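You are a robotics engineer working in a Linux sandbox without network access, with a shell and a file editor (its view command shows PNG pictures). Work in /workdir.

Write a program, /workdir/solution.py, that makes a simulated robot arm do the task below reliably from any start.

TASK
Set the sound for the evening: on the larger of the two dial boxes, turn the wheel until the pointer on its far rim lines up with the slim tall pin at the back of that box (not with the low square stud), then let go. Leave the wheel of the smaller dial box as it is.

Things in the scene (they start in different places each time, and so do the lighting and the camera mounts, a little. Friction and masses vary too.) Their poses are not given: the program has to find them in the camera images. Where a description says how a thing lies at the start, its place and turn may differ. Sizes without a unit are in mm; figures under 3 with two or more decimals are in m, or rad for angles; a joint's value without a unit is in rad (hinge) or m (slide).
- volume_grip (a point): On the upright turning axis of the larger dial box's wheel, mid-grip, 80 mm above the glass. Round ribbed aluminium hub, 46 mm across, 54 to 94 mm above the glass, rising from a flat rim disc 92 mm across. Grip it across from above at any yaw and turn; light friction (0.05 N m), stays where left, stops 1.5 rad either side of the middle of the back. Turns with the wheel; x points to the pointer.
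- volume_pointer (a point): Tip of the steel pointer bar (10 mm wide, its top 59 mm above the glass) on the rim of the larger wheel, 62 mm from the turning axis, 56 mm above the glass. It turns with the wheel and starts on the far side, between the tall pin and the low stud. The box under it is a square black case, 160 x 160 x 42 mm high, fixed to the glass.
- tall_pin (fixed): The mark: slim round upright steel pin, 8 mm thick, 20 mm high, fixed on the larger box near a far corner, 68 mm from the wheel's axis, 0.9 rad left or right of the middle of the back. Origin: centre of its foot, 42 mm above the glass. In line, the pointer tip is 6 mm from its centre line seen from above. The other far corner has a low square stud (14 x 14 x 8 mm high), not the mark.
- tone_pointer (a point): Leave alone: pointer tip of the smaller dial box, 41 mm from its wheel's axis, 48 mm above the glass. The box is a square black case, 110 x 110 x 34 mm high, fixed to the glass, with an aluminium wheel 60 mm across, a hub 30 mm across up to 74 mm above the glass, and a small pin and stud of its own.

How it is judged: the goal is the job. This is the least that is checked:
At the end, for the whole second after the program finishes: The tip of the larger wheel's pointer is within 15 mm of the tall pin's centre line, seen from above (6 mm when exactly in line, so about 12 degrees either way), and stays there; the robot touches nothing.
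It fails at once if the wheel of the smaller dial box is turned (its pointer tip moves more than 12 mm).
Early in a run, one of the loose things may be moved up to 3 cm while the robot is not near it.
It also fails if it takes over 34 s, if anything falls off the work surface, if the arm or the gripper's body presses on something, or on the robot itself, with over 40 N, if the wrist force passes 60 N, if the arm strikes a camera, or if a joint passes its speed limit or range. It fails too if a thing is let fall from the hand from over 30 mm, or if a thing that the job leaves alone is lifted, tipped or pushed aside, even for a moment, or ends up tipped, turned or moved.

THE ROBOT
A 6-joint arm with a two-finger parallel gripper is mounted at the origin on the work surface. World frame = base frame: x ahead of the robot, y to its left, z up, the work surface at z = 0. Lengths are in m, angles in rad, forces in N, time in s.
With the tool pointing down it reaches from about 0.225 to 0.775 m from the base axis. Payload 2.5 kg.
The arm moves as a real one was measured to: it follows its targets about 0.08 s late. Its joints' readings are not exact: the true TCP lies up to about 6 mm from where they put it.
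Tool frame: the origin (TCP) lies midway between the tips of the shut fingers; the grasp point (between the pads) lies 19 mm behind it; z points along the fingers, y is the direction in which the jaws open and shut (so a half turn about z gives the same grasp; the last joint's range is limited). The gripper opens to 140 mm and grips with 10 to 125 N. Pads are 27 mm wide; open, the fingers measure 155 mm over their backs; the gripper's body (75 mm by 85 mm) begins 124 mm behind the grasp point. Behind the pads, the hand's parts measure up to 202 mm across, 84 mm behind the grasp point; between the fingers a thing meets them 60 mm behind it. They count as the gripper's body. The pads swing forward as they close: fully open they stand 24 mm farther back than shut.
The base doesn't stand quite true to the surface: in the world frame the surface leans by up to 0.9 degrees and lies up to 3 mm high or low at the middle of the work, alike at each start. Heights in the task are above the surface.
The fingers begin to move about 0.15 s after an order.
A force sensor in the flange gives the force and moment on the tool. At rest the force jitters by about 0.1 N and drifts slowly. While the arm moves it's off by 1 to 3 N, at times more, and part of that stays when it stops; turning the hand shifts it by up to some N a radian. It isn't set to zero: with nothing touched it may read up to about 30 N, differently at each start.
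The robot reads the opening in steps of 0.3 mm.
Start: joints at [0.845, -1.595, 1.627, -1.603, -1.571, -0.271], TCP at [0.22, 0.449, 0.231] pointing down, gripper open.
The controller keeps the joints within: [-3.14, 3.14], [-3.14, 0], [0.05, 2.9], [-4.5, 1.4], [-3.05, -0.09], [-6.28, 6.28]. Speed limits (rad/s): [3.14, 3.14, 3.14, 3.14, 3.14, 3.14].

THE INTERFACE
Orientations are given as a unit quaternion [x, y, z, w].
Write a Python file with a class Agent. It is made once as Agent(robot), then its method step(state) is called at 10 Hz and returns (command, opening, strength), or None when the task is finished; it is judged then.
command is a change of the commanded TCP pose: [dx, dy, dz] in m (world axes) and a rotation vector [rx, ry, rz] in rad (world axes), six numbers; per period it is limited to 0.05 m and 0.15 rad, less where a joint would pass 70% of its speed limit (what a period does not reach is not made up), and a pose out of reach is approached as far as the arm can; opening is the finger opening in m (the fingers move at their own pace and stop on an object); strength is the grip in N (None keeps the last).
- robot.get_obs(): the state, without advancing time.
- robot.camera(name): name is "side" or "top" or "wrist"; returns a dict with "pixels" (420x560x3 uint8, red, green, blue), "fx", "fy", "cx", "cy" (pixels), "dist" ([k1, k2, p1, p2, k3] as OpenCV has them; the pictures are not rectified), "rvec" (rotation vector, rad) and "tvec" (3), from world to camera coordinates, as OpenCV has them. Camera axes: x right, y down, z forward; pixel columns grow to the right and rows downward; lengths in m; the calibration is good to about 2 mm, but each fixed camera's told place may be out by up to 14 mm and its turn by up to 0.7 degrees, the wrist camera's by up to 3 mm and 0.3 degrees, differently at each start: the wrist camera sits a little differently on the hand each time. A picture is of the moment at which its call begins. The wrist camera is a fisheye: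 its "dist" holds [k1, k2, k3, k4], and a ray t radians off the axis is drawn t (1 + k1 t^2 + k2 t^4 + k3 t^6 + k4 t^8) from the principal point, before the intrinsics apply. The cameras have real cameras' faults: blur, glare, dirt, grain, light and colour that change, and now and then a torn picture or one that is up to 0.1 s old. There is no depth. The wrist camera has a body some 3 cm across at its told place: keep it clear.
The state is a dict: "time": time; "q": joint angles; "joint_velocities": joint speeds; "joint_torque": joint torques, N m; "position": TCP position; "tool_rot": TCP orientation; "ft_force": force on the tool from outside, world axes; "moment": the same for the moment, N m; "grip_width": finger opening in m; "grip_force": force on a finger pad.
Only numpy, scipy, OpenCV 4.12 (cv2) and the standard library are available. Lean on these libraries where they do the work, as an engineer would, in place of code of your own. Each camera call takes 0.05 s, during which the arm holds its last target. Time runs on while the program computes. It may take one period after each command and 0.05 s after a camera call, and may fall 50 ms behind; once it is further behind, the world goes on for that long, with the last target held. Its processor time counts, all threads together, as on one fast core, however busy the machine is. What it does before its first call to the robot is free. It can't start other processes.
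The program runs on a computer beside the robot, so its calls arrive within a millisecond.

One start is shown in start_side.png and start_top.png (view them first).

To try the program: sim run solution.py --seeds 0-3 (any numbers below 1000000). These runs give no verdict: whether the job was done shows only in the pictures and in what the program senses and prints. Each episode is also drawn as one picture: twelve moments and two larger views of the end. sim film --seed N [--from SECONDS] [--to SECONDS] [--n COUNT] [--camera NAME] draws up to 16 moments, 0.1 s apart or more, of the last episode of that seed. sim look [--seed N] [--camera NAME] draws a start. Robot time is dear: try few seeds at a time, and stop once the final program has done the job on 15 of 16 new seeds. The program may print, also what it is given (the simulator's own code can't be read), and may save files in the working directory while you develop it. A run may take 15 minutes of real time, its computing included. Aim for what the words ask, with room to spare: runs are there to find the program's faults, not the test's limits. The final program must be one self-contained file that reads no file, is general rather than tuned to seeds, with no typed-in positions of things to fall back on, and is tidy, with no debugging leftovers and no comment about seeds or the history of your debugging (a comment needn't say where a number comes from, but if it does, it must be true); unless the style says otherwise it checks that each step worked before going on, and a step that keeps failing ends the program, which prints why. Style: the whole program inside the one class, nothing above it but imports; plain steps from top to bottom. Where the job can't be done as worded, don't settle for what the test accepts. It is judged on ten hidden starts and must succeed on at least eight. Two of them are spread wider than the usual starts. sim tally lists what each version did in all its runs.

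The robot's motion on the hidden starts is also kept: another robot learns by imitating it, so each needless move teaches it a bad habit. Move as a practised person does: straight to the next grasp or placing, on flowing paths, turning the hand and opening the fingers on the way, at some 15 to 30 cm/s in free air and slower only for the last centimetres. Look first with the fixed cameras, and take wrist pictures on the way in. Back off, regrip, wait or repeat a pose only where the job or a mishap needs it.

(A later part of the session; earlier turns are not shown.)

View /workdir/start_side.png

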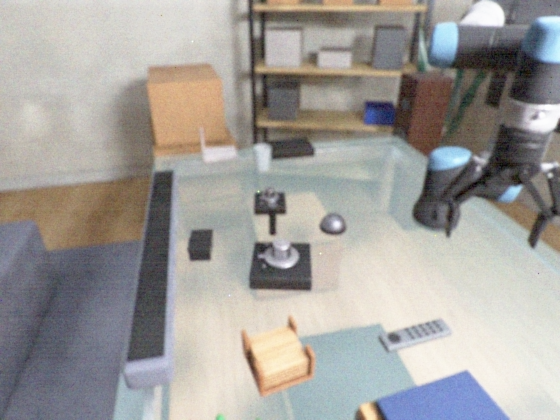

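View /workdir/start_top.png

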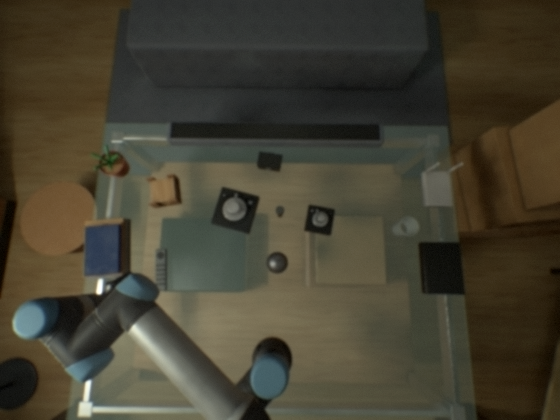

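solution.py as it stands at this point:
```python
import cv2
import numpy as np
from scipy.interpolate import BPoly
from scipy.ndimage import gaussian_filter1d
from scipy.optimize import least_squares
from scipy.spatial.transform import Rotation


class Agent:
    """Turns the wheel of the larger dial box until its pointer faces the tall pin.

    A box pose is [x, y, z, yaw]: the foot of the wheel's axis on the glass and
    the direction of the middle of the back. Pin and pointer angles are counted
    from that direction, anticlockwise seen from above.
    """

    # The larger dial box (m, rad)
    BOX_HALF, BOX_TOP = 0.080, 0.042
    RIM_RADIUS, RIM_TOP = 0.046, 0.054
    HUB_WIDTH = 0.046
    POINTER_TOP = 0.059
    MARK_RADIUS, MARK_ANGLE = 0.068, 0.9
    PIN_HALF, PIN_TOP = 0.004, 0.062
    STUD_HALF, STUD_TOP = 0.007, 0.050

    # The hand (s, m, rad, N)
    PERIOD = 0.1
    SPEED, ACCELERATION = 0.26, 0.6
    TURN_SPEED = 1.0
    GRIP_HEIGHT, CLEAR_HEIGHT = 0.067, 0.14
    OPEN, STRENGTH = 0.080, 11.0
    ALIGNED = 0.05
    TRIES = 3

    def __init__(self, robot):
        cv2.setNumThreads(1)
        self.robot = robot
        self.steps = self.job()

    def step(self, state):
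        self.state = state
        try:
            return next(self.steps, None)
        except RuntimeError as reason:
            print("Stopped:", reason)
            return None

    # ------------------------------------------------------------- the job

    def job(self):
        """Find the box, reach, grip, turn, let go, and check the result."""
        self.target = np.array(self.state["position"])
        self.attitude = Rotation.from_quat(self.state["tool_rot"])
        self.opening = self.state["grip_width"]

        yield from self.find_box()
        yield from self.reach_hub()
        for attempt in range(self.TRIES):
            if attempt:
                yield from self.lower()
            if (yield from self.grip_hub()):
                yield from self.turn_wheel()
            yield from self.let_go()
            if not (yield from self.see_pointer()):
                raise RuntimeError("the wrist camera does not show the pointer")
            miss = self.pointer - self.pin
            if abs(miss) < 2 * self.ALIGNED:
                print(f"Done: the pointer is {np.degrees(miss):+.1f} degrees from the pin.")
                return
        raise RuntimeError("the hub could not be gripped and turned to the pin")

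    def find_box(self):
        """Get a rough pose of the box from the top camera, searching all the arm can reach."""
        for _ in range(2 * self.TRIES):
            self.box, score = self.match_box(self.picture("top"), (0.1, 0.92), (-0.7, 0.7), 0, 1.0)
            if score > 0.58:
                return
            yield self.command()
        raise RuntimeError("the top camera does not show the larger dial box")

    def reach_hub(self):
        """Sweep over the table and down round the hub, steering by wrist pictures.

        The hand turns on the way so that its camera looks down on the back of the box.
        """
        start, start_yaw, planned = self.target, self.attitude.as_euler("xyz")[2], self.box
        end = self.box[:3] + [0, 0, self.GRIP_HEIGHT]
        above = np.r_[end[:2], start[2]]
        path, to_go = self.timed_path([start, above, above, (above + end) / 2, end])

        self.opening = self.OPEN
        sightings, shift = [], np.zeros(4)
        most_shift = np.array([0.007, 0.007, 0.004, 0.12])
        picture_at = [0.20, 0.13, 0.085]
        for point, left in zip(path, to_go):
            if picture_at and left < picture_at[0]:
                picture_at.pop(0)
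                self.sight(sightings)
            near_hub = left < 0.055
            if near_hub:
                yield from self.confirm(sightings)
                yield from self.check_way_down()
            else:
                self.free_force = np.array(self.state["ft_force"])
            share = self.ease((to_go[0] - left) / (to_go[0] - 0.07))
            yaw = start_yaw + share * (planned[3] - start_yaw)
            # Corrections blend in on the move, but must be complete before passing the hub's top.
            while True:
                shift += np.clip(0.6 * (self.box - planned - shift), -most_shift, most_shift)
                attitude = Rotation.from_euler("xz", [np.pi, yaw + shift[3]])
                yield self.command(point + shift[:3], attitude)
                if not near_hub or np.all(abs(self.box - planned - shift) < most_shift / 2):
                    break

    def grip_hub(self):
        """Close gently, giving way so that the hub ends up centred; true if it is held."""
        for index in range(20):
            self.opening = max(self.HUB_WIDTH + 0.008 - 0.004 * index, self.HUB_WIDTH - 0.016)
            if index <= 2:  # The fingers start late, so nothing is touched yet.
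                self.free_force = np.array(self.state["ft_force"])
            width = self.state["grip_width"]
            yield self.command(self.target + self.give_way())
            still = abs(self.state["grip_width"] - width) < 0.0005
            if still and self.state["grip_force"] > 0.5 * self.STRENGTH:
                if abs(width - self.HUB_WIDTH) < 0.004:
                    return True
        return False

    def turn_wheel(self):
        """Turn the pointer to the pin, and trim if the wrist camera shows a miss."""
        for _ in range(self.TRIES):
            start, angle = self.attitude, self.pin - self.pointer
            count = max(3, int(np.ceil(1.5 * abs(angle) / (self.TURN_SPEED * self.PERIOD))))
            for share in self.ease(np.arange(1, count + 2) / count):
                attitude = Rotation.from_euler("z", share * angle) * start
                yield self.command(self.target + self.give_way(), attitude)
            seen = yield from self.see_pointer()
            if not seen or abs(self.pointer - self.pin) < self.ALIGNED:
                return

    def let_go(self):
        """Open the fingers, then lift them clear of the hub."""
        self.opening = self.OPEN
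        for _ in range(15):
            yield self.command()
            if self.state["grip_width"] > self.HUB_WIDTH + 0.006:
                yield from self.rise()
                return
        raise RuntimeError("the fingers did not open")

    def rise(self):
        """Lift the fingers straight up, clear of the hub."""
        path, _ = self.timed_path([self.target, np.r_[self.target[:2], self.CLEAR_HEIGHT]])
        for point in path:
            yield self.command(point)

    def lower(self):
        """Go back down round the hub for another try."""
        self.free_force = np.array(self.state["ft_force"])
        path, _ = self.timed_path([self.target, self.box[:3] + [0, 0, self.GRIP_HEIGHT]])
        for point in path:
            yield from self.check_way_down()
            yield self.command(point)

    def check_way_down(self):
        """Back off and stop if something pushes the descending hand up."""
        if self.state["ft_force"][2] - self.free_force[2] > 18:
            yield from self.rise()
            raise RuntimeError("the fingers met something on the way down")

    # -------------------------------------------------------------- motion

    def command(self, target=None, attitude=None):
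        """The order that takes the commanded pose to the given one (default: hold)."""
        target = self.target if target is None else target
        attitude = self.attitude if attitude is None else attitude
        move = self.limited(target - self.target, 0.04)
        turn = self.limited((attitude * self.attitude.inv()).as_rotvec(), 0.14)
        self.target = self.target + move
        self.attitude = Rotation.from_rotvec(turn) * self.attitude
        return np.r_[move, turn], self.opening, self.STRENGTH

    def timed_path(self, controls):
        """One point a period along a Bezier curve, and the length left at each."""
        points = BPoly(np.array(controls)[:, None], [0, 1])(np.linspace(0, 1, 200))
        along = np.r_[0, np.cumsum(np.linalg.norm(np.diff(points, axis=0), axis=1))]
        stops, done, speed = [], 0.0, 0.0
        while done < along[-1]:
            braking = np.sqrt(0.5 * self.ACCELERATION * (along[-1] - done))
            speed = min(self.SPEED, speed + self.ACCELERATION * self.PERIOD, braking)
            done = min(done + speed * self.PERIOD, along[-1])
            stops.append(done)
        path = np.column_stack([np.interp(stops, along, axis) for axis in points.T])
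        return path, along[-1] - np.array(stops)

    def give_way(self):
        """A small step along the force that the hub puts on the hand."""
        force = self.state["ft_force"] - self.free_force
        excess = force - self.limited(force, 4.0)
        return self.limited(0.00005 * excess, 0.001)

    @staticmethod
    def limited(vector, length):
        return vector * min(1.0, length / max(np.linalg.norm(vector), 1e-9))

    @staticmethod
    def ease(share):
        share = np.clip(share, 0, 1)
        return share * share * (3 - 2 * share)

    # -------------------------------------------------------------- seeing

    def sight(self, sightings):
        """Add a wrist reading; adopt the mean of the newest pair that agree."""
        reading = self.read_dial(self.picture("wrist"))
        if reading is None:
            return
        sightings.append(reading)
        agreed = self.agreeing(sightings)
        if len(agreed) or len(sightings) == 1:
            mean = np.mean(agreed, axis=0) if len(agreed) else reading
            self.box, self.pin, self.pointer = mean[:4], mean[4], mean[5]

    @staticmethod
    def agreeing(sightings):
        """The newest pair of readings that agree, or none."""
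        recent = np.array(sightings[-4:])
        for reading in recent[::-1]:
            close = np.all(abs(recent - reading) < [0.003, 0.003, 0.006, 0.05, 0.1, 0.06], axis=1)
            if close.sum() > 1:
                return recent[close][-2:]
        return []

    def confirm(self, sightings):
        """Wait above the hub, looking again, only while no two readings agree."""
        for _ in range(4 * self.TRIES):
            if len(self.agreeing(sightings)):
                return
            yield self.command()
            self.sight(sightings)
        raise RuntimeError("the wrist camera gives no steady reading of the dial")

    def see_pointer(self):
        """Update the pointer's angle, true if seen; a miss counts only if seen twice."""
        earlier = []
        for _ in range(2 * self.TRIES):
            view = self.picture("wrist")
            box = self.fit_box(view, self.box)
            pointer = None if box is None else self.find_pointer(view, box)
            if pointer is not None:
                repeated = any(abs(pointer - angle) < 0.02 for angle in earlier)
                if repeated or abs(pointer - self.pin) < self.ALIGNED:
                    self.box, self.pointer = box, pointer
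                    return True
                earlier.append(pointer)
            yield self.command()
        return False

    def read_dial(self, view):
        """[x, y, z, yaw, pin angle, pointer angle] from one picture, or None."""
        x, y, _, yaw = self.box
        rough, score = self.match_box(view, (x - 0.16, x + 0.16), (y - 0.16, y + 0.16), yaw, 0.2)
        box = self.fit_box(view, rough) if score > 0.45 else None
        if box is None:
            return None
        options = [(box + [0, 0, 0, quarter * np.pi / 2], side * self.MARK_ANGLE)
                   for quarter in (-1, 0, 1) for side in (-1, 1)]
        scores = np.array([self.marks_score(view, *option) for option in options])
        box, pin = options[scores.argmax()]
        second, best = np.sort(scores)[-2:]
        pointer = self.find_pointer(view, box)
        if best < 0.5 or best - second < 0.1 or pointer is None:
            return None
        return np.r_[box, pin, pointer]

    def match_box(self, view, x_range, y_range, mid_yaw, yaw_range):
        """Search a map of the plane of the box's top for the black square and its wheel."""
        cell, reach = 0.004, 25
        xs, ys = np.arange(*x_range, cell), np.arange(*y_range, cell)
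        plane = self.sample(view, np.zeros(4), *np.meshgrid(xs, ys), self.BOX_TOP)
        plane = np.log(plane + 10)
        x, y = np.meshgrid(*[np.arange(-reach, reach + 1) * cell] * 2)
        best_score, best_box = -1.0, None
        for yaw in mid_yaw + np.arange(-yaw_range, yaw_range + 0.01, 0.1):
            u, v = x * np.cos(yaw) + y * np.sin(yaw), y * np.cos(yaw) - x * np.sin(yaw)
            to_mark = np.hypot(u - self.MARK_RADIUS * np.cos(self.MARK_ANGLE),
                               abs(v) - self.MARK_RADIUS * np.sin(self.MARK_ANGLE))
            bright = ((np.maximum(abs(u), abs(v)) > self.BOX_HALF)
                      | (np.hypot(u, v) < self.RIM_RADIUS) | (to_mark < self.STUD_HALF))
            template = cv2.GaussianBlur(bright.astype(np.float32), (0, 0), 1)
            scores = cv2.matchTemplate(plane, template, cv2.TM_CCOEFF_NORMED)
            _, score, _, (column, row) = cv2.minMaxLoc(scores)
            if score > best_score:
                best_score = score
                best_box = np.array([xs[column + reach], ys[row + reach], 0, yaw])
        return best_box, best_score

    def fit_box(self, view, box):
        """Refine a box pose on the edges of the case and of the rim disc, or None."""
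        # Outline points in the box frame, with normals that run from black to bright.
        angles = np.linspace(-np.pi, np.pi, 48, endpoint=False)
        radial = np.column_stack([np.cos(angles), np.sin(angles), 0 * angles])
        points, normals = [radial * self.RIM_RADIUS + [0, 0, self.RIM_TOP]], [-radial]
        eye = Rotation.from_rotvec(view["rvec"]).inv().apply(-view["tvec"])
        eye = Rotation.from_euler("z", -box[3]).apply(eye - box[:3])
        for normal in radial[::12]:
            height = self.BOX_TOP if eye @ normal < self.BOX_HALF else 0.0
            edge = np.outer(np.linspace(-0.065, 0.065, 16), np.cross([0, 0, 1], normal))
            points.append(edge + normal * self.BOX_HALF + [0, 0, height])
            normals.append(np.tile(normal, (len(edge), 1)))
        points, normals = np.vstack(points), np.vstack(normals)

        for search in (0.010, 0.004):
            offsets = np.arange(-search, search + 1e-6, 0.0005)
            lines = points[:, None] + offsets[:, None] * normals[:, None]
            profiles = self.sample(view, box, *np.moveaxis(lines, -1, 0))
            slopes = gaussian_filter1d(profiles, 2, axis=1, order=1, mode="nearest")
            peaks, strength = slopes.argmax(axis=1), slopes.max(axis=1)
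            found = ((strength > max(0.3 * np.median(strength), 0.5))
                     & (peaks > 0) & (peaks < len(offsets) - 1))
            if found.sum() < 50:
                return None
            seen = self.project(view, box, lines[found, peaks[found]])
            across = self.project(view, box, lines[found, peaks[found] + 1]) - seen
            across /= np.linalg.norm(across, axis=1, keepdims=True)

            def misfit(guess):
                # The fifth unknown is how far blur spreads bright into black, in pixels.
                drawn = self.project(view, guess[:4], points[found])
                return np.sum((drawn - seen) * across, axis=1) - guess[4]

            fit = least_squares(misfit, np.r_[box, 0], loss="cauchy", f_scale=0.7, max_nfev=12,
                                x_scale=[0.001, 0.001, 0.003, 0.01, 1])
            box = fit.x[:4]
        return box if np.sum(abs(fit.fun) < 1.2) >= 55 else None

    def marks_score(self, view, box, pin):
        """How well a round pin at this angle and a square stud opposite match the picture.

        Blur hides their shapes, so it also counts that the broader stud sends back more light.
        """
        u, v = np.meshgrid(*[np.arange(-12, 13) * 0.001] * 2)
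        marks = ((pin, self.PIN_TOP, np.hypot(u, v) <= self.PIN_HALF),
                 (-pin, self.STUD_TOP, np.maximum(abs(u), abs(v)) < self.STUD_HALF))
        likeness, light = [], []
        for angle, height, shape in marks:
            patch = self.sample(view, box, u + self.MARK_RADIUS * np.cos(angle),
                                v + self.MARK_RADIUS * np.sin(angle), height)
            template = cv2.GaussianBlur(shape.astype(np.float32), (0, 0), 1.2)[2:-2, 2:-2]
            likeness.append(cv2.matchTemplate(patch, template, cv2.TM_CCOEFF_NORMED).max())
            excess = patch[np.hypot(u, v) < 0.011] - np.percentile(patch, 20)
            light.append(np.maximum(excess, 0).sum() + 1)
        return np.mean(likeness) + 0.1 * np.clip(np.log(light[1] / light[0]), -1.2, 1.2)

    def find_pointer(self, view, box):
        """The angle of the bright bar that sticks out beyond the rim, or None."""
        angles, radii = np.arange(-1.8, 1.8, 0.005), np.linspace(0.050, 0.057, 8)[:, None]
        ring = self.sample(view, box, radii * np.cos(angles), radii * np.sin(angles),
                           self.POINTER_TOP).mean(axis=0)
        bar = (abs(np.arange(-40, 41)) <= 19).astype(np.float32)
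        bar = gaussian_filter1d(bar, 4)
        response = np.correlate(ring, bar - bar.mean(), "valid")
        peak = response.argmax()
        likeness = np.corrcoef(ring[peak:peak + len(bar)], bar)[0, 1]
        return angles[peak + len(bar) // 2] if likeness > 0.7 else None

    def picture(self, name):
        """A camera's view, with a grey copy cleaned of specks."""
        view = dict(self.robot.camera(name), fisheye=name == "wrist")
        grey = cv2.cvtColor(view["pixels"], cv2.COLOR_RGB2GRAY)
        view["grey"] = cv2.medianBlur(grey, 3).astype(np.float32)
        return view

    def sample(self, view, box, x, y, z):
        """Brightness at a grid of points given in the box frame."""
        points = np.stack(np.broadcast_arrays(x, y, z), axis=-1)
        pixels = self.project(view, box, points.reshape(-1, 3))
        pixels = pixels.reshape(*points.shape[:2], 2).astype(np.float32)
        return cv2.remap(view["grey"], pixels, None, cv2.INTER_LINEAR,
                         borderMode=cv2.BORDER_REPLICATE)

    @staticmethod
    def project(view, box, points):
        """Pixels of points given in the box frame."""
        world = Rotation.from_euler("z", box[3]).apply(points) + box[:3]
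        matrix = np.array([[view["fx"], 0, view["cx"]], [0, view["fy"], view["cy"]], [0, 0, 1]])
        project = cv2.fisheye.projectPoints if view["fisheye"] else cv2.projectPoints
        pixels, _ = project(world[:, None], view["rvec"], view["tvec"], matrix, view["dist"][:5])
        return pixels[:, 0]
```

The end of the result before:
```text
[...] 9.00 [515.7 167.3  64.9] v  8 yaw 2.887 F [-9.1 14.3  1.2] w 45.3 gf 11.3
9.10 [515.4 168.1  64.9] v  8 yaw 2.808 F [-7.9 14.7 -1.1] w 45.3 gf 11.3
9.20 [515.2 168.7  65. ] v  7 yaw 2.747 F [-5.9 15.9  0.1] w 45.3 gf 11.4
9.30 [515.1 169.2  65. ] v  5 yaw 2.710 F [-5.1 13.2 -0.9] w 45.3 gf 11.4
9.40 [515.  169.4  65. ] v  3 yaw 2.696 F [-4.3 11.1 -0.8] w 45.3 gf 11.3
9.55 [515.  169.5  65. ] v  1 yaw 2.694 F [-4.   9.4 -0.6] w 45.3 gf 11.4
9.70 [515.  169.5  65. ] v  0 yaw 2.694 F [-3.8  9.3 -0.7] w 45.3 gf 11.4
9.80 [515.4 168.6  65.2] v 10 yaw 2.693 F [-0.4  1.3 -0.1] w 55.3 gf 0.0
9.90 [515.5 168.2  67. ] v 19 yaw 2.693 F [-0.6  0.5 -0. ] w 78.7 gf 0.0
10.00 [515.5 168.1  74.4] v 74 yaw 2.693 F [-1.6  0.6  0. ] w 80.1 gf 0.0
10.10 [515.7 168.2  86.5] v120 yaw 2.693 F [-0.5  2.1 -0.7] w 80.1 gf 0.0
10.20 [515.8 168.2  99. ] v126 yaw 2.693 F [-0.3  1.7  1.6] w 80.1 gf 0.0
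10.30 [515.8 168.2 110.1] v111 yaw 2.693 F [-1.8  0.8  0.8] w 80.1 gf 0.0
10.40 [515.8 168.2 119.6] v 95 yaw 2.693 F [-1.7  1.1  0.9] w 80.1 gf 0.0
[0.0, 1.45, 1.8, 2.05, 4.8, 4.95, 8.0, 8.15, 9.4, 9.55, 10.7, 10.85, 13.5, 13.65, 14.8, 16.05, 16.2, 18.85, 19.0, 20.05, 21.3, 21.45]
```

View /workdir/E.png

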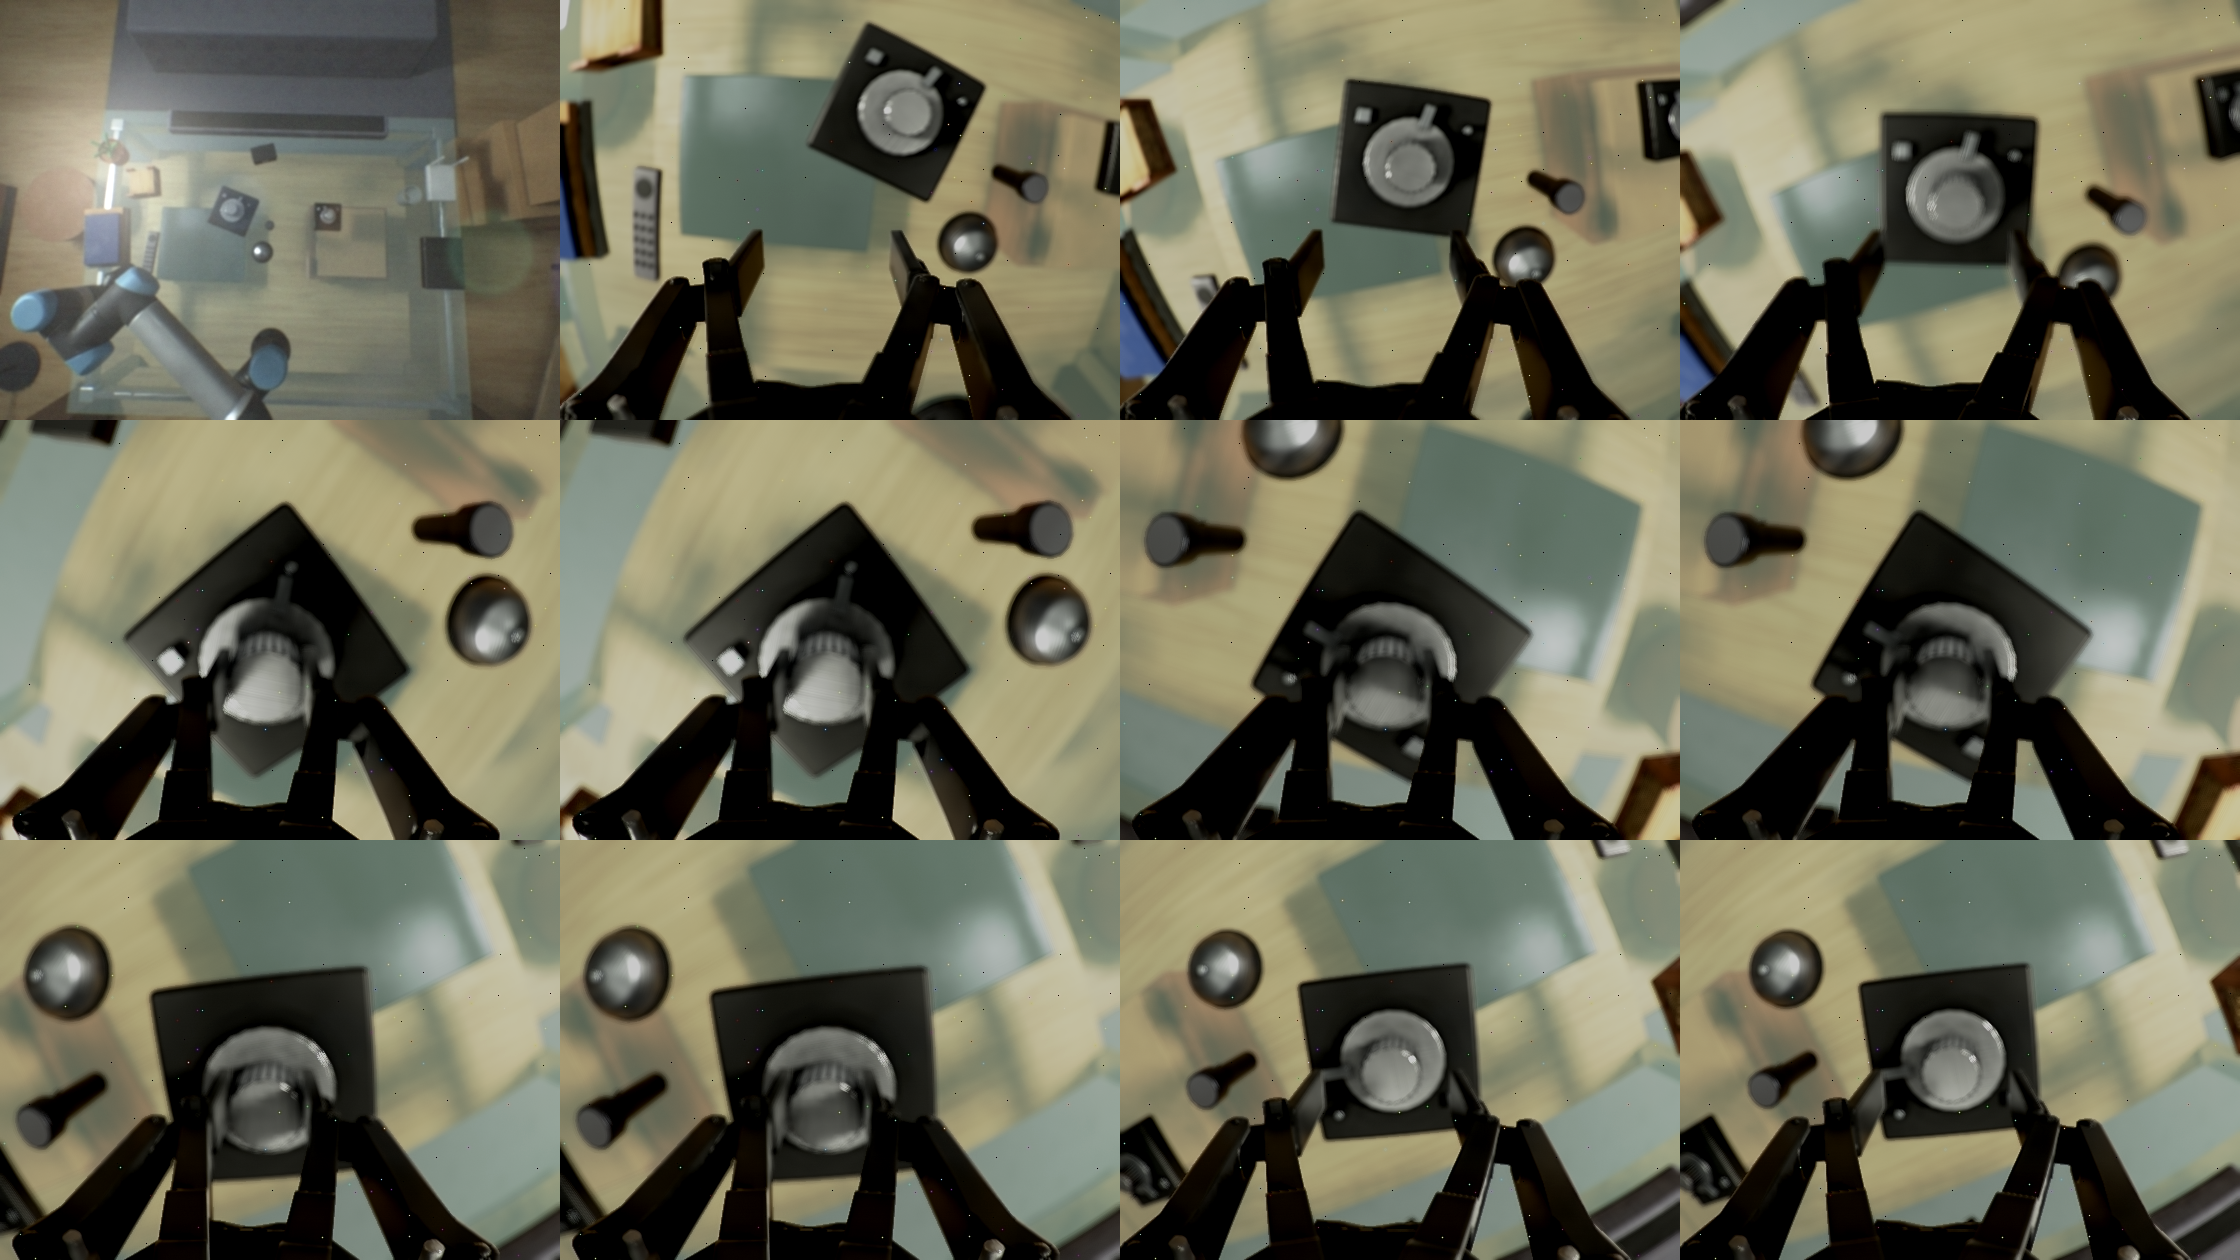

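```bash
cd /workdir; cp solution.py v7.py; python3 - <<'E'
s=open('solution.py').read()
a=s.index('    def find_pointer'); b=s.index('    def picture')
s=s[:a]+'''    def find_pointer(self, view, box, pin, expected):
        """The angle of the bright bar that sticks out beyond the rim, or None.

        The pointer may lie in shadow while the stud or a finger glints, so the search
        stops short of the stud, compares contrast, and favours the expected place.
        """
        angles = np.sign(pin) * np.arange(-self.MARK_ANGLE + 0.05, 1.7, 0.005)
        radii = np.linspace(0.050, 0.057, 8)[:, None]
        ring = self.sample(view, box, radii * np.cos(angles), radii * np.sin(angles),
                           self.POINTER_TOP).mean(axis=0)
        ring = np.log(ring + 20)
        bar = gaussian_filter1d((abs(np.arange(-40, 41)) <= 19).astype(float), 4)
        centres = angles[40:-40]
        favour = 0.3 + 0.7 * np.exp(-((centres - expected) / 0.4) ** 2)
        contrast = np.correlate(ring, bar - bar.mean(), "valid")
        peaks, _ = find_peaks(contrast)
        if not len(peaks):
            return None
        peak = peaks[np.argmax((contrast * favour)[peaks])]
        likeness = np.corrcoef(ring[peak:peak + len(bar)], bar)[0, 1]
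        return centres[peak] if likeness > 0.7 else None

'''+s[b:]
s=s.replace("from scipy.spatial","from scipy.signal import find_peaks\nfrom scipy.spatial")
s=s.replace("else self.find_pointer(view, box)","else self.find_pointer(view, box, self.pin, self.pointer)")
s=s.replace("pointer = self.find_pointer(view, box)","pointer = self.find_pointer(view, box, pin, 0.0)")
s=s.replace('''            seen = yield from self.see_pointer()
''','''            self.pointer = self.pin
            seen = yield from self.see_pointer()
''')
s=s.replace('''            pointer = None if box is None else self.find_pointer(view, box, self.pin, self.pointer)
''','''            pointer = None
            if box is not None:
                pointer = self.find_pointer(view, box, self.pin, self.pointer)
''')
s=s.replace("searching all the arm can reach","searching the area ahead of the arm").replace('''"""Get a rough pose of the box from the top camera, searching the area ahead of the arm."""''','''"""Get a rough pose of the box from the top camera, searching ahead of the arm."""''')
open('solution.py','w').write(s)
E
cat > off4.py <<'E'
import pickle,glob,numpy as np
from solution import Agent
import v7
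class Rb:
    def camera(s,n): return s.c
r=Rb();a=Agent(r);o=v7.Agent(r)
cc=np.corrcoef;last=[0]
def spy(*x):
    v=cc(*x);last[0]=v[0,1];return v
np.corrcoef=spy
f2=lambda x:'None' if x is None else '%.2f'%x
for f in sorted(glob.glob('d/r*.pkl')):
    log,p=pickle.load(open(f,'rb'));out=[];pin=None
    for t,n,c,b in p[1:]:
        r.c=c;v=a.picture(n);st=[l[0] for l in log if l[0]['time']==t][0]
        if pin is None or (st['grip_width']>.07 and not grip):
            grip=False;a.box=b;x=a.read_dial(v)
            if x is None: out.append('X');continue
            pin=x[4];out.append('%.2f(%.2f)'%(x[5],last[0]))
        else:
            grip=True;bb=a.fit_box(v,b)
            if bb is None: out.append('nofit');continue
            x=a.find_pointer(v,bb,pin,pin);out.append('| %s(%.2f) old %s'%(f2(x),last[0],f2(o.find_pointer(v,bb))))
    print(f,pin,*out[:12])
E
python3 off4.py
```

```text
d/r1706.pkl -0.9 X -0.29(0.79) -0.27(0.86) | -0.92(0.94) old -0.91 | -0.92(0.94) old -0.92
d/r17565.pkl -0.9 0.27(0.93) 0.28(0.92) 0.29(0.91) | -0.90(0.98) old -0.90 | -0.91(0.97) old -0.91
d/r1775.pkl 0.9 0.28(0.90) 0.29(0.92) 0.30(0.92) nofit nofit nofit | 0.91(0.94) old 0.91 | 0.91(0.95) old 0.91
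d/r18314.pkl -0.9 X X 0.00(0.71) 0.06(0.84) 0.06(0.85) | -0.93(1.00) old -0.93 | -0.94(0.99) old -0.94
d/r20235.pkl -0.9 -0.11(0.92) -0.09(0.93) -0.09(0.93) | -1.19(0.98) old -1.19 | -1.21(0.99) old -1.21 | -1.21(0.99) old -1.21 | -0.90(0.99) old -0.90 | -0.90(0.98) old -0.90
d/r20523.pkl 0.9 0.00(0.93) 0.01(0.94) 0.02(0.94) | 0.91(0.97) old 0.91 | 0.92(0.94) old 0.92
d/r2416.pkl -0.9 -0.05(0.90) -0.04(0.92) -0.04(0.95) -0.02(0.97) | -0.90(0.98) old -0.90 | -0.90(0.98) old -0.90
d/r3383.pkl 0.9 -0.03(0.95) -0.02(0.95) -0.01(0.95) | 0.91(0.96) old 0.91 | 0.91(0.96) old 0.91
d/r3716.pkl 0.9 0.18(0.71) 0.24(0.90) 0.25(0.94) | 0.57(0.99) old 0.57 | 0.55(0.98) old 0.55 | 0.55(0.99) old 0.55 | 0.91(1.00) old 0.91 | 0.91(0.99) old 0.91
d/r4162.pkl 0.9 -0.15(0.72) -0.23(0.92) -0.22(0.96) | 0.88(0.97) old 0.87 | 0.88(0.93) old 0.88
d/r673.pkl -0.9 0.05(0.93) 0.05(0.92) 0.06(0.90) 0.07(0.90) | -0.90(0.97) old -0.90 | -0.90(0.99) old -0.90
d/r7269.pkl -0.9 -0.02(0.86) -0.02(0.84) -0.01(0.87) | -0.90(0.97) old -0.89 | -0.90(0.95) old -0.90
d/r7937.pkl -0.9 -0.24(0.94) -0.24(0.94) -0.24(0.87) | -0.89(0.98) old 0.98 | -0.89(0.98) old 0.98 | -1.49(1.00) old -0.20 | -1.49(1.00) old -0.20 | None(0.67) old -1.02 | None(0.69) old -1.02 | None(0.30) old -1.50 | -1.49(0.99) old -1.49 | -0.96(0.78) old -0.27
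d/r8970.pkl 0.9 -0.22(0.90) -0.22(0.91) -0.21(0.93) -0.22(0.92) | 0.91(0.81) old 0.92 | 0.91(0.81) old 0.92
```

```bash
cd /workdir; python3 - <<'E'
s=open('solution.py').read()
s=s.replace("        ring = np.log(ring + 20)\n","").replace("np.correlate(ring, bar","np.correlate(np.log(ring + 20), bar").replace("likeness > 0.7 else","likeness > 0.65 else")
open('solution.py','w').write(s)
E
python3 off4.py | cut -c1-150
cat > off5.py <<'E'
import pickle,glob,numpy as np,solution
from solution import Agent
class Rb:
    def camera(s,n): return s.c
r=Rb();a=Agent(r);ls=solution.least_squares;L=[]
def spy(*x,**k):
    f=ls(*x,**k);L.append(f);return f
solution.least_squares=spy
for f in sorted(glob.glob('d/r*.pkl')):
    log,p=pickle.load(open(f,'rb'));out=[]
    for t,n,c,b in p[3:10]:
        r.c=c;v=a.picture(n);L.clear();a.fit_box(v,b)
        out.append('%d/%d/%d b%.1f |'%((abs(L[-1].fun)<1.2).sum(),(abs(L[-1].fun)<1.8).sum(),len(L[-1].fun),L[-1].x[4]))
    print(f,*out)
E
python3 off5.py
```

```text
d/r1706.pkl -0.9 -0.34(0.68) -0.29(0.89) -0.27(0.94) | -0.92(0.99) old -0.91 | -0.92(0.98) old -0.92
d/r17565.pkl -0.9 0.27(0.98) 0.28(0.97) 0.29(0.96) | -0.90(0.99) old -0.90 | -0.91(0.97) old -0.91
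d/r1775.pkl 0.9 0.28(0.97) 0.29(0.98) 0.30(0.97) nofit nofit nofit | 0.91(0.99) old 0.91 | 0.91(0.99) old 0.91
d/r18314.pkl -0.9 X -0.00(0.69) 0.00(0.80) 0.06(0.93) 0.06(0.94) | -0.93(0.99) old -0.93 | -0.94(0.99) old -0.94
d/r20235.pkl -0.9 -0.11(0.97) -0.09(0.98) -0.09(0.97) | -1.19(0.96) old -1.19 | -1.21(0.98) old -1.21 | -1.21(0.98) old -1.21 | -0.90(0.97) old -0.90 
d/r20523.pkl 0.9 0.00(0.98) 0.01(0.98) 0.02(0.99) | 0.91(0.99) old 0.91 | 0.92(0.98) old 0.92
d/r2416.pkl -0.9 -0.05(0.95) -0.04(0.96) -0.04(0.97) -0.02(0.99) | -0.90(1.00) old -0.90 | -0.90(1.00) old -0.90
d/r3383.pkl 0.9 -0.03(0.99) -0.02(0.99) -0.01(0.98) | 0.91(0.99) old 0.91 | 0.91(0.99) old 0.91
d/r3716.pkl 0.9 0.18(0.77) 0.24(0.95) 0.25(0.97) | 0.57(0.99) old 0.57 | 0.55(0.98) old 0.55 | 0.55(0.98) old 0.55 | 0.91(0.99) old 0.91 | 0.91(0.98) 
d/r4162.pkl 0.9 -0.15(0.80) -0.23(0.97) -0.22(0.99) | 0.88(0.99) old 0.87 | 0.88(0.97) old 0.88
d/r673.pkl -0.9 0.05(0.97) 0.05(0.97) 0.06(0.95) 0.07(0.96) | -0.90(0.98) old -0.90 | -0.90(0.99) old -0.90
d/r7269.pkl -0.9 -0.02(0.94) -0.02(0.93) -0.01(0.94) | -0.90(0.98) old -0.89 | -0.90(0.99) old -0.90
d/r7937.pkl -0.9 -0.24(0.98) -0.24(0.99) -0.24(0.95) | -0.89(0.96) old 0.98 | -0.89(0.96) old 0.98 | -1.49(0.98) old -0.20 | -1.49(0.98) old -0.20 | -
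d/r8970.pkl 0.9 -0.22(0.96) -0.22(0.96) -0.21(0.98) -0.22(0.97) | 0.91(0.88) old 0.92 | 0.91(0.87) old 0.92
d/r1706.pkl 103/105/109 b1.6 | 64/80/93 b1.1 | 90/95/105 b1.3 |
d/r17565.pkl 86/98/100 b0.7 | 66/70/88 b-0.2 | 90/92/101 b0.5 |
d/r1775.pkl 87/92/102 b1.0 | 52/65/84 b0.9 | 50/65/85 b0.8 | 50/64/86 b0.9 | 56/67/85 b0.9 | 78/86/98 b1.2 |
d/r18314.pkl 96/102/109 b1.2 | 100/104/107 b1.7 | 79/93/106 b1.5 | 66/73/93 b0.7 | 72/91/93 b0.7 |
d/r20235.pkl 79/91/102 b1.2 | 65/65/82 b0.3 | 73/83/91 b0.5 | 73/82/92 b0.4 | 65/69/90 b0.3 | 77/88/96 b0.6 |
d/r20523.pkl 92/106/108 b0.6 | 63/76/95 b1.0 | 79/94/105 b1.0 |
d/r2416.pkl 85/104/107 b1.4 | 100/104/105 b1.1 | 65/76/91 b0.8 | 94/99/106 b1.0 |
d/r3383.pkl 83/88/99 b1.4 | 71/80/95 b1.5 | 91/94/106 b1.4 |
d/r3716.pkl 91/100/105 b0.9 | 66/71/92 b2.0 | 88/97/104 b1.6 | 88/99/104 b1.6 | 60/73/85 b0.9 | 97/103/106 b1.1 |
d/r4162.pkl 100/104/109 b0.9 | 67/75/91 b1.2 | 93/103/105 b1.6 |
d/r673.pkl 99/105/107 b1.0 | 91/97/105 b1.2 | 67/73/88 b0.1 | 85/93/102 b0.6 |
d/r7269.pkl 96/104/104 b1.0 | 62/68/86 b0.6 | 79/87/94 b0.6 |
d/r7937.pkl 91/96/102 b1.5 | 59/77/94 b0.3 | 70/72/95 b0.0 | 72/82/86 b0.9 | 70/81/87 b0.9 | 79/87/93 b1.5 | 76/86/94 b1.5 |
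d/r8970.pkl 101/102/103 b1.5 | 83/95/103 b1.7 | 70/79/89 b2.3 | 91/98/102 b2.0 |
```

```bash
cd /workdir; sed -i 's/np.correlate(np.log(ring + 20), bar/np.correlate(np.sqrt(ring), bar/; s/np.sum(abs(fit.fun) < 1.2) >= 55/np.sum(abs(fit.fun) < 1.8) >= 54/; s/stops short of the stud, compares contrast, and favours/stops short of the stud, tones down highlights, and favours/' solution.py; python3 off4.py | cut -c1-170; sim run solution.py --seeds 211 | grep -v "printed\|drawn"; sim run solution.py --seeds 300-307 | grep -v "printed\|drawn"
```

```text
d/r1706.pkl -0.9 -0.32(0.82) -0.29(0.87) -0.28(0.92) | -0.92(0.99) old -0.91 | -0.92(0.98) old -0.92
d/r17565.pkl -0.9 0.27(0.97) 0.28(0.95) 0.29(0.96) | -0.90(0.99) old -0.90 | -0.91(0.97) old -0.91
d/r1775.pkl 0.9 0.27(0.97) 0.29(0.98) 0.30(0.97) | 0.90(0.98) old 0.90 | 0.91(0.98) old 0.91 | 0.91(0.98) old 0.91 | 0.91(0.99) old 0.91 | 0.90(0.98) old 0.91
d/r18314.pkl -0.9 0.03(0.70) 0.01(0.77) 0.00(0.80) 0.05(0.92) 0.06(0.93) | -0.93(0.99) old -0.93 | -0.94(0.99) old -0.94
d/r20235.pkl -0.9 -0.11(0.97) -0.09(0.97) -0.09(0.97) | -1.19(0.96) old -1.19 | -1.21(0.98) old -1.21 | -1.21(0.98) old -1.21 | -0.90(0.97) old -0.90 | -0.90(0.99) old -0
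d/r20523.pkl 0.9 0.00(0.98) 0.01(0.98) 0.01(0.98) | 0.91(0.99) old 0.91 | 0.92(0.98) old 0.92
d/r2416.pkl -0.9 -0.05(0.95) -0.05(0.96) -0.05(0.97) -0.02(0.99) | -0.90(1.00) old -0.90 | -0.90(1.00) old -0.90
d/r3383.pkl 0.9 -0.03(0.99) -0.02(0.98) -0.01(0.98) | 0.91(0.99) old 0.91 | 0.91(0.99) old 0.91
d/r3716.pkl 0.9 0.17(0.70) 0.23(0.92) 0.24(0.96) | 0.57(0.99) old 0.57 | 0.56(0.98) old 0.55 | 0.55(0.98) old 0.55 | 0.91(0.99) old 0.91 | 0.91(0.98) old 0.91
d/r4162.pkl 0.9 -0.16(0.85) -0.23(0.97) -0.22(0.99) | 0.88(0.99) old 0.87 | 0.88(0.97) old 0.88
d/r673.pkl -0.9 0.05(0.97) 0.05(0.97) 0.07(0.97) 0.07(0.96) | -0.90(0.98) old -0.90 | -0.90(0.99) old -0.90
d/r7269.pkl -0.9 -0.02(0.94) -0.02(0.93) -0.01(0.94) | -0.90(0.98) old -0.89 | -0.90(0.99) old -0.90
d/r7937.pkl -0.9 -0.25(0.97) -0.24(0.98) -0.25(0.93) | -0.89(0.95) old 0.98 | -0.89(0.96) old 0.98 | -1.49(0.98) old -0.20 | -1.49(0.98) old -0.20 | None(0.65) old -1.02 
d/r8970.pkl 0.9 -0.21(0.96) -0.22(0.97) -0.21(0.98) -0.21(0.98) | 0.91(0.90) old 0.92 | 0.91(0.89) old 0.92
seed 211: ran (7.3 s)
  peaks (forces smoothed over 0.04 s; joint_speed as a share of its limit): {'wrist_N': 10.1, 'joint_speed': 0.3}
    Done: the pointer is +1.1 degrees from the pin.
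1 run
seed 300: ran (9.0 s)
  peaks (forces smoothed over 0.04 s; joint_speed as a share of its limit): {'wrist_N': 22.21, 'joint_speed': 0.3}
    Done: the pointer is -2.3 degrees from the pin.
seed 301: ran (8.9 s)
  peaks (forces smoothed over 0.04 s; joint_speed as a share of its limit): {'wrist_N': 12.27, 'joint_speed': 0.31}
    Done: the pointer is -0.9 degrees from the pin.
seed 302: ran (8.8 s)
  peaks (forces smoothed over 0.04 s; joint_speed as a share of its limit): {'wrist_N': 22.67, 'joint_speed': 0.3}
    Done: the pointer is -0.6 degrees from the pin.
seed 303: ran (9.3 s)
  peaks (forces smoothed over 0.04 s; joint_speed as a share of its limit): {'wrist_N': 12.69, 'joint_speed': 0.3}
    Done: the pointer is +1.1 degrees from the pin.
seed 304: ran (7.6 s)
  peaks (forces smoothed over 0.04 s; joint_speed as a share of its limit): {'wrist_N': 14.84, 'joint_speed': 0.31}
    Done: the pointer is -1.4 degrees from the pin.
seed 305: ran (9.35 s)
  peaks (forces smoothed over 0.04 s; joint_speed as a share of its limit): {'wrist_N': 22.1, 'joint_speed': 0.31}
    Done: the pointer is -0.9 degrees from the pin.
seed 306: ran (8.5 s)
  peaks (forces smoothed over 0.04 s; joint_speed as a share of its limit): {'wrist_N': 19.21, 'joint_speed': 0.3}
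    Done: the pointer is -1.4 degrees from the pin.
seed 307: ran (8.1 s)
  peaks (forces smoothed over 0.04 s; joint_speed as a share of its limit): {'wrist_N': 21.44, 'joint_speed': 0.3}
    Done: the pointer is -0.9 degrees from the pin.
8 run
```

```bash
cd /workdir; sim run solution.py --seeds 308-315 | grep -v "printed\|drawn"; python3 - <<'E'
import cv2,glob,numpy as np
I=[cv2.imread(glob.glob('pics/film_*_%d.png'%s)[0]) for s in range(300,316)]
W=[i[745:1045,120:480] for i in I]
cv2.imwrite('E.png',np.vstack([np.hstack(W[i:i+4]) for i in range(0,16,4)]))
E
sim tally | tail -2; awk 'length>100' solution.py; grep -n "print\|seed" solution.py
```

View /workdir/E.png

```text
seed 308: ran (9.2 s)
  peaks (forces smoothed over 0.04 s; joint_speed as a share of its limit): {'wrist_N': 14.24, 'joint_speed': 0.29}
    Done: the pointer is +0.6 degrees from the pin.
seed 309: ran (7.9 s)
  peaks (forces smoothed over 0.04 s; joint_speed as a share of its limit): {'wrist_N': 12.89, 'joint_speed': 0.3}
    Done: the pointer is -0.0 degrees from the pin.
seed 310: ran (7.5 s)
  peaks (forces smoothed over 0.04 s; joint_speed as a share of its limit): {'wrist_N': 10.8, 'joint_speed': 0.3}
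    Done: the pointer is +0.0 degrees from the pin.
seed 311: ran (7.8 s)
  peaks (forces smoothed over 0.04 s; joint_speed as a share of its limit): {'wrist_N': 9.99, 'joint_speed': 0.31}
    Done: the pointer is -0.3 degrees from the pin.
seed 312: ran (7.8 s)
  peaks (forces smoothed over 0.04 s; joint_speed as a share of its limit): {'wrist_N': 8.93, 'joint_speed': 0.31}
    Done: the pointer is -0.0 degrees from the pin.
seed 313: ran (7.8 s)
  peaks (forces smoothed over 0.04 s; joint_speed as a share of its limit): {'wrist_N': 12.23, 'joint_speed': 0.3}
    Done: the pointer is -0.6 degrees from the pin.
seed 314: ran (8.9 s)
  peaks (forces smoothed over 0.04 s; joint_speed as a share of its limit): {'wrist_N': 17.1, 'joint_speed': 0.31}
    Done: the pointer is +0.3 degrees from the pin.
seed 315: ran (8.2 s)
  peaks (forces smoothed over 0.04 s; joint_speed as a share of its limit): {'wrist_N': 4.43, 'joint_speed': 0.3}
    Done: the pointer is -0.0 degrees from the pin.
8 run
version 8, dbg.py: 1 runs, on seeds 211; peak wrist force 16 N, highest fall 0 mm, largest shift of a thing to be left alone 0 mm
version 9, solution.py as it stands: 17 runs, on seeds 211,300-315; peak wrist force 23 N, highest fall 0 mm, largest shift of a thing to be left alone 0 mm
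46:            print("Stopped:", reason)
69:                print(f"Done: the pointer is {np.degrees(miss):+.1f} degrees from the pin.")
```

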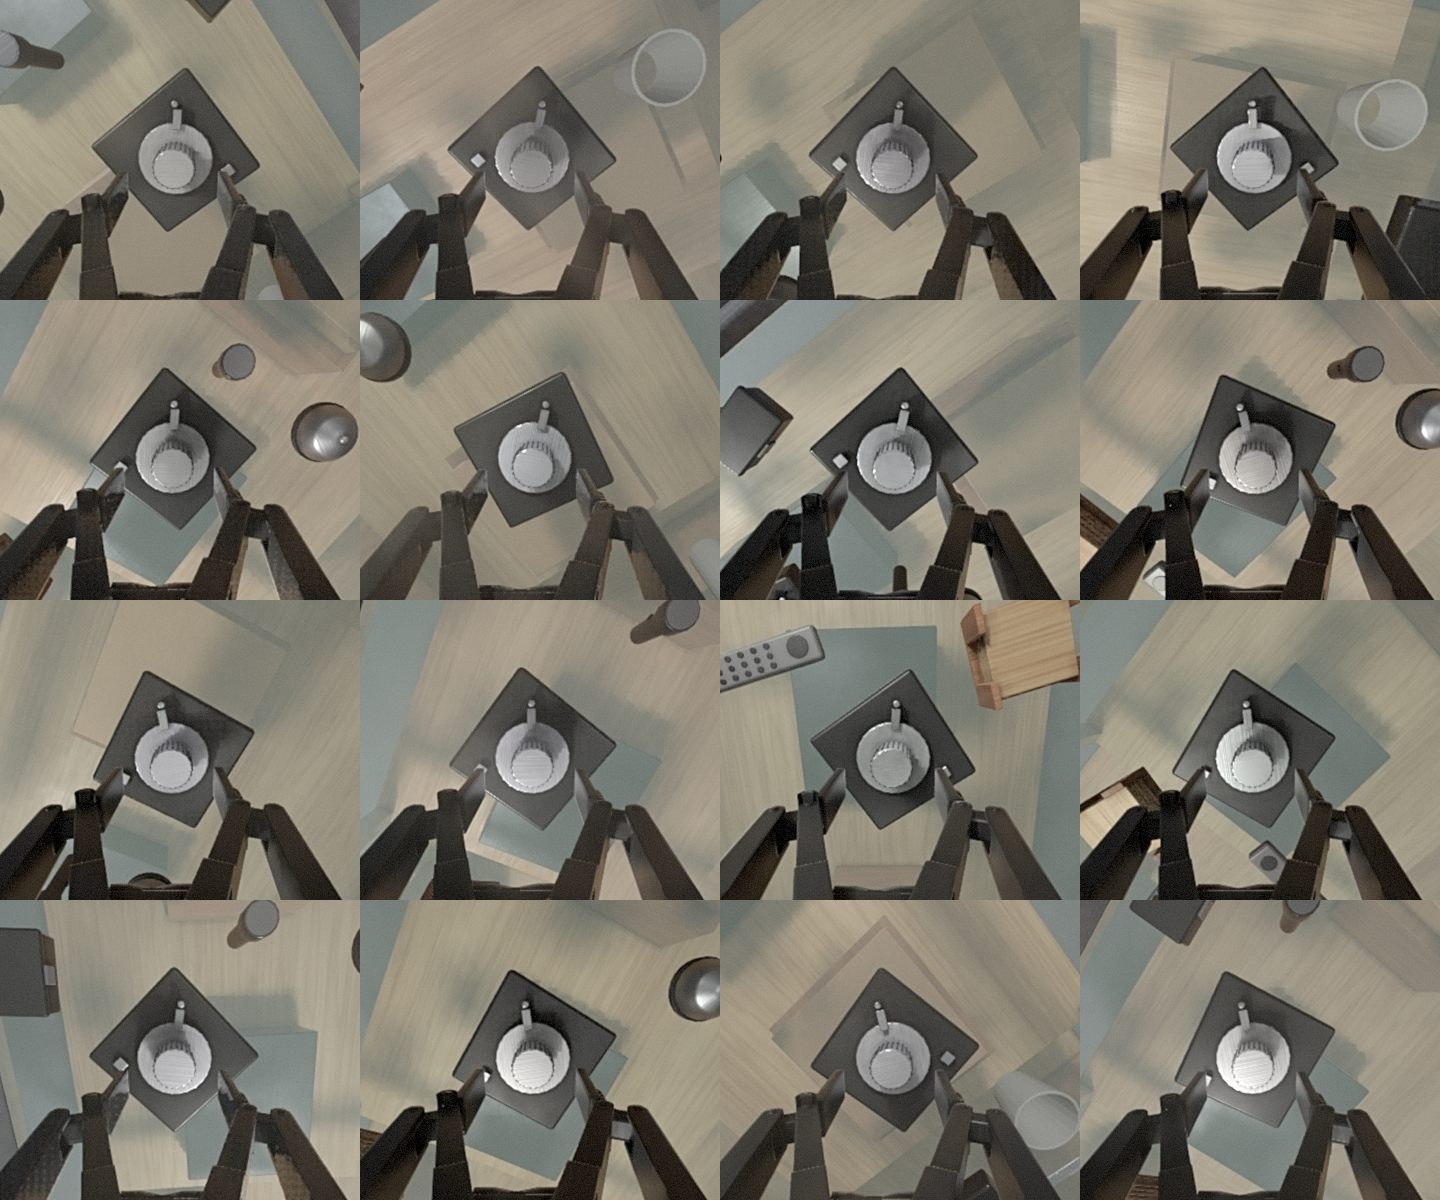

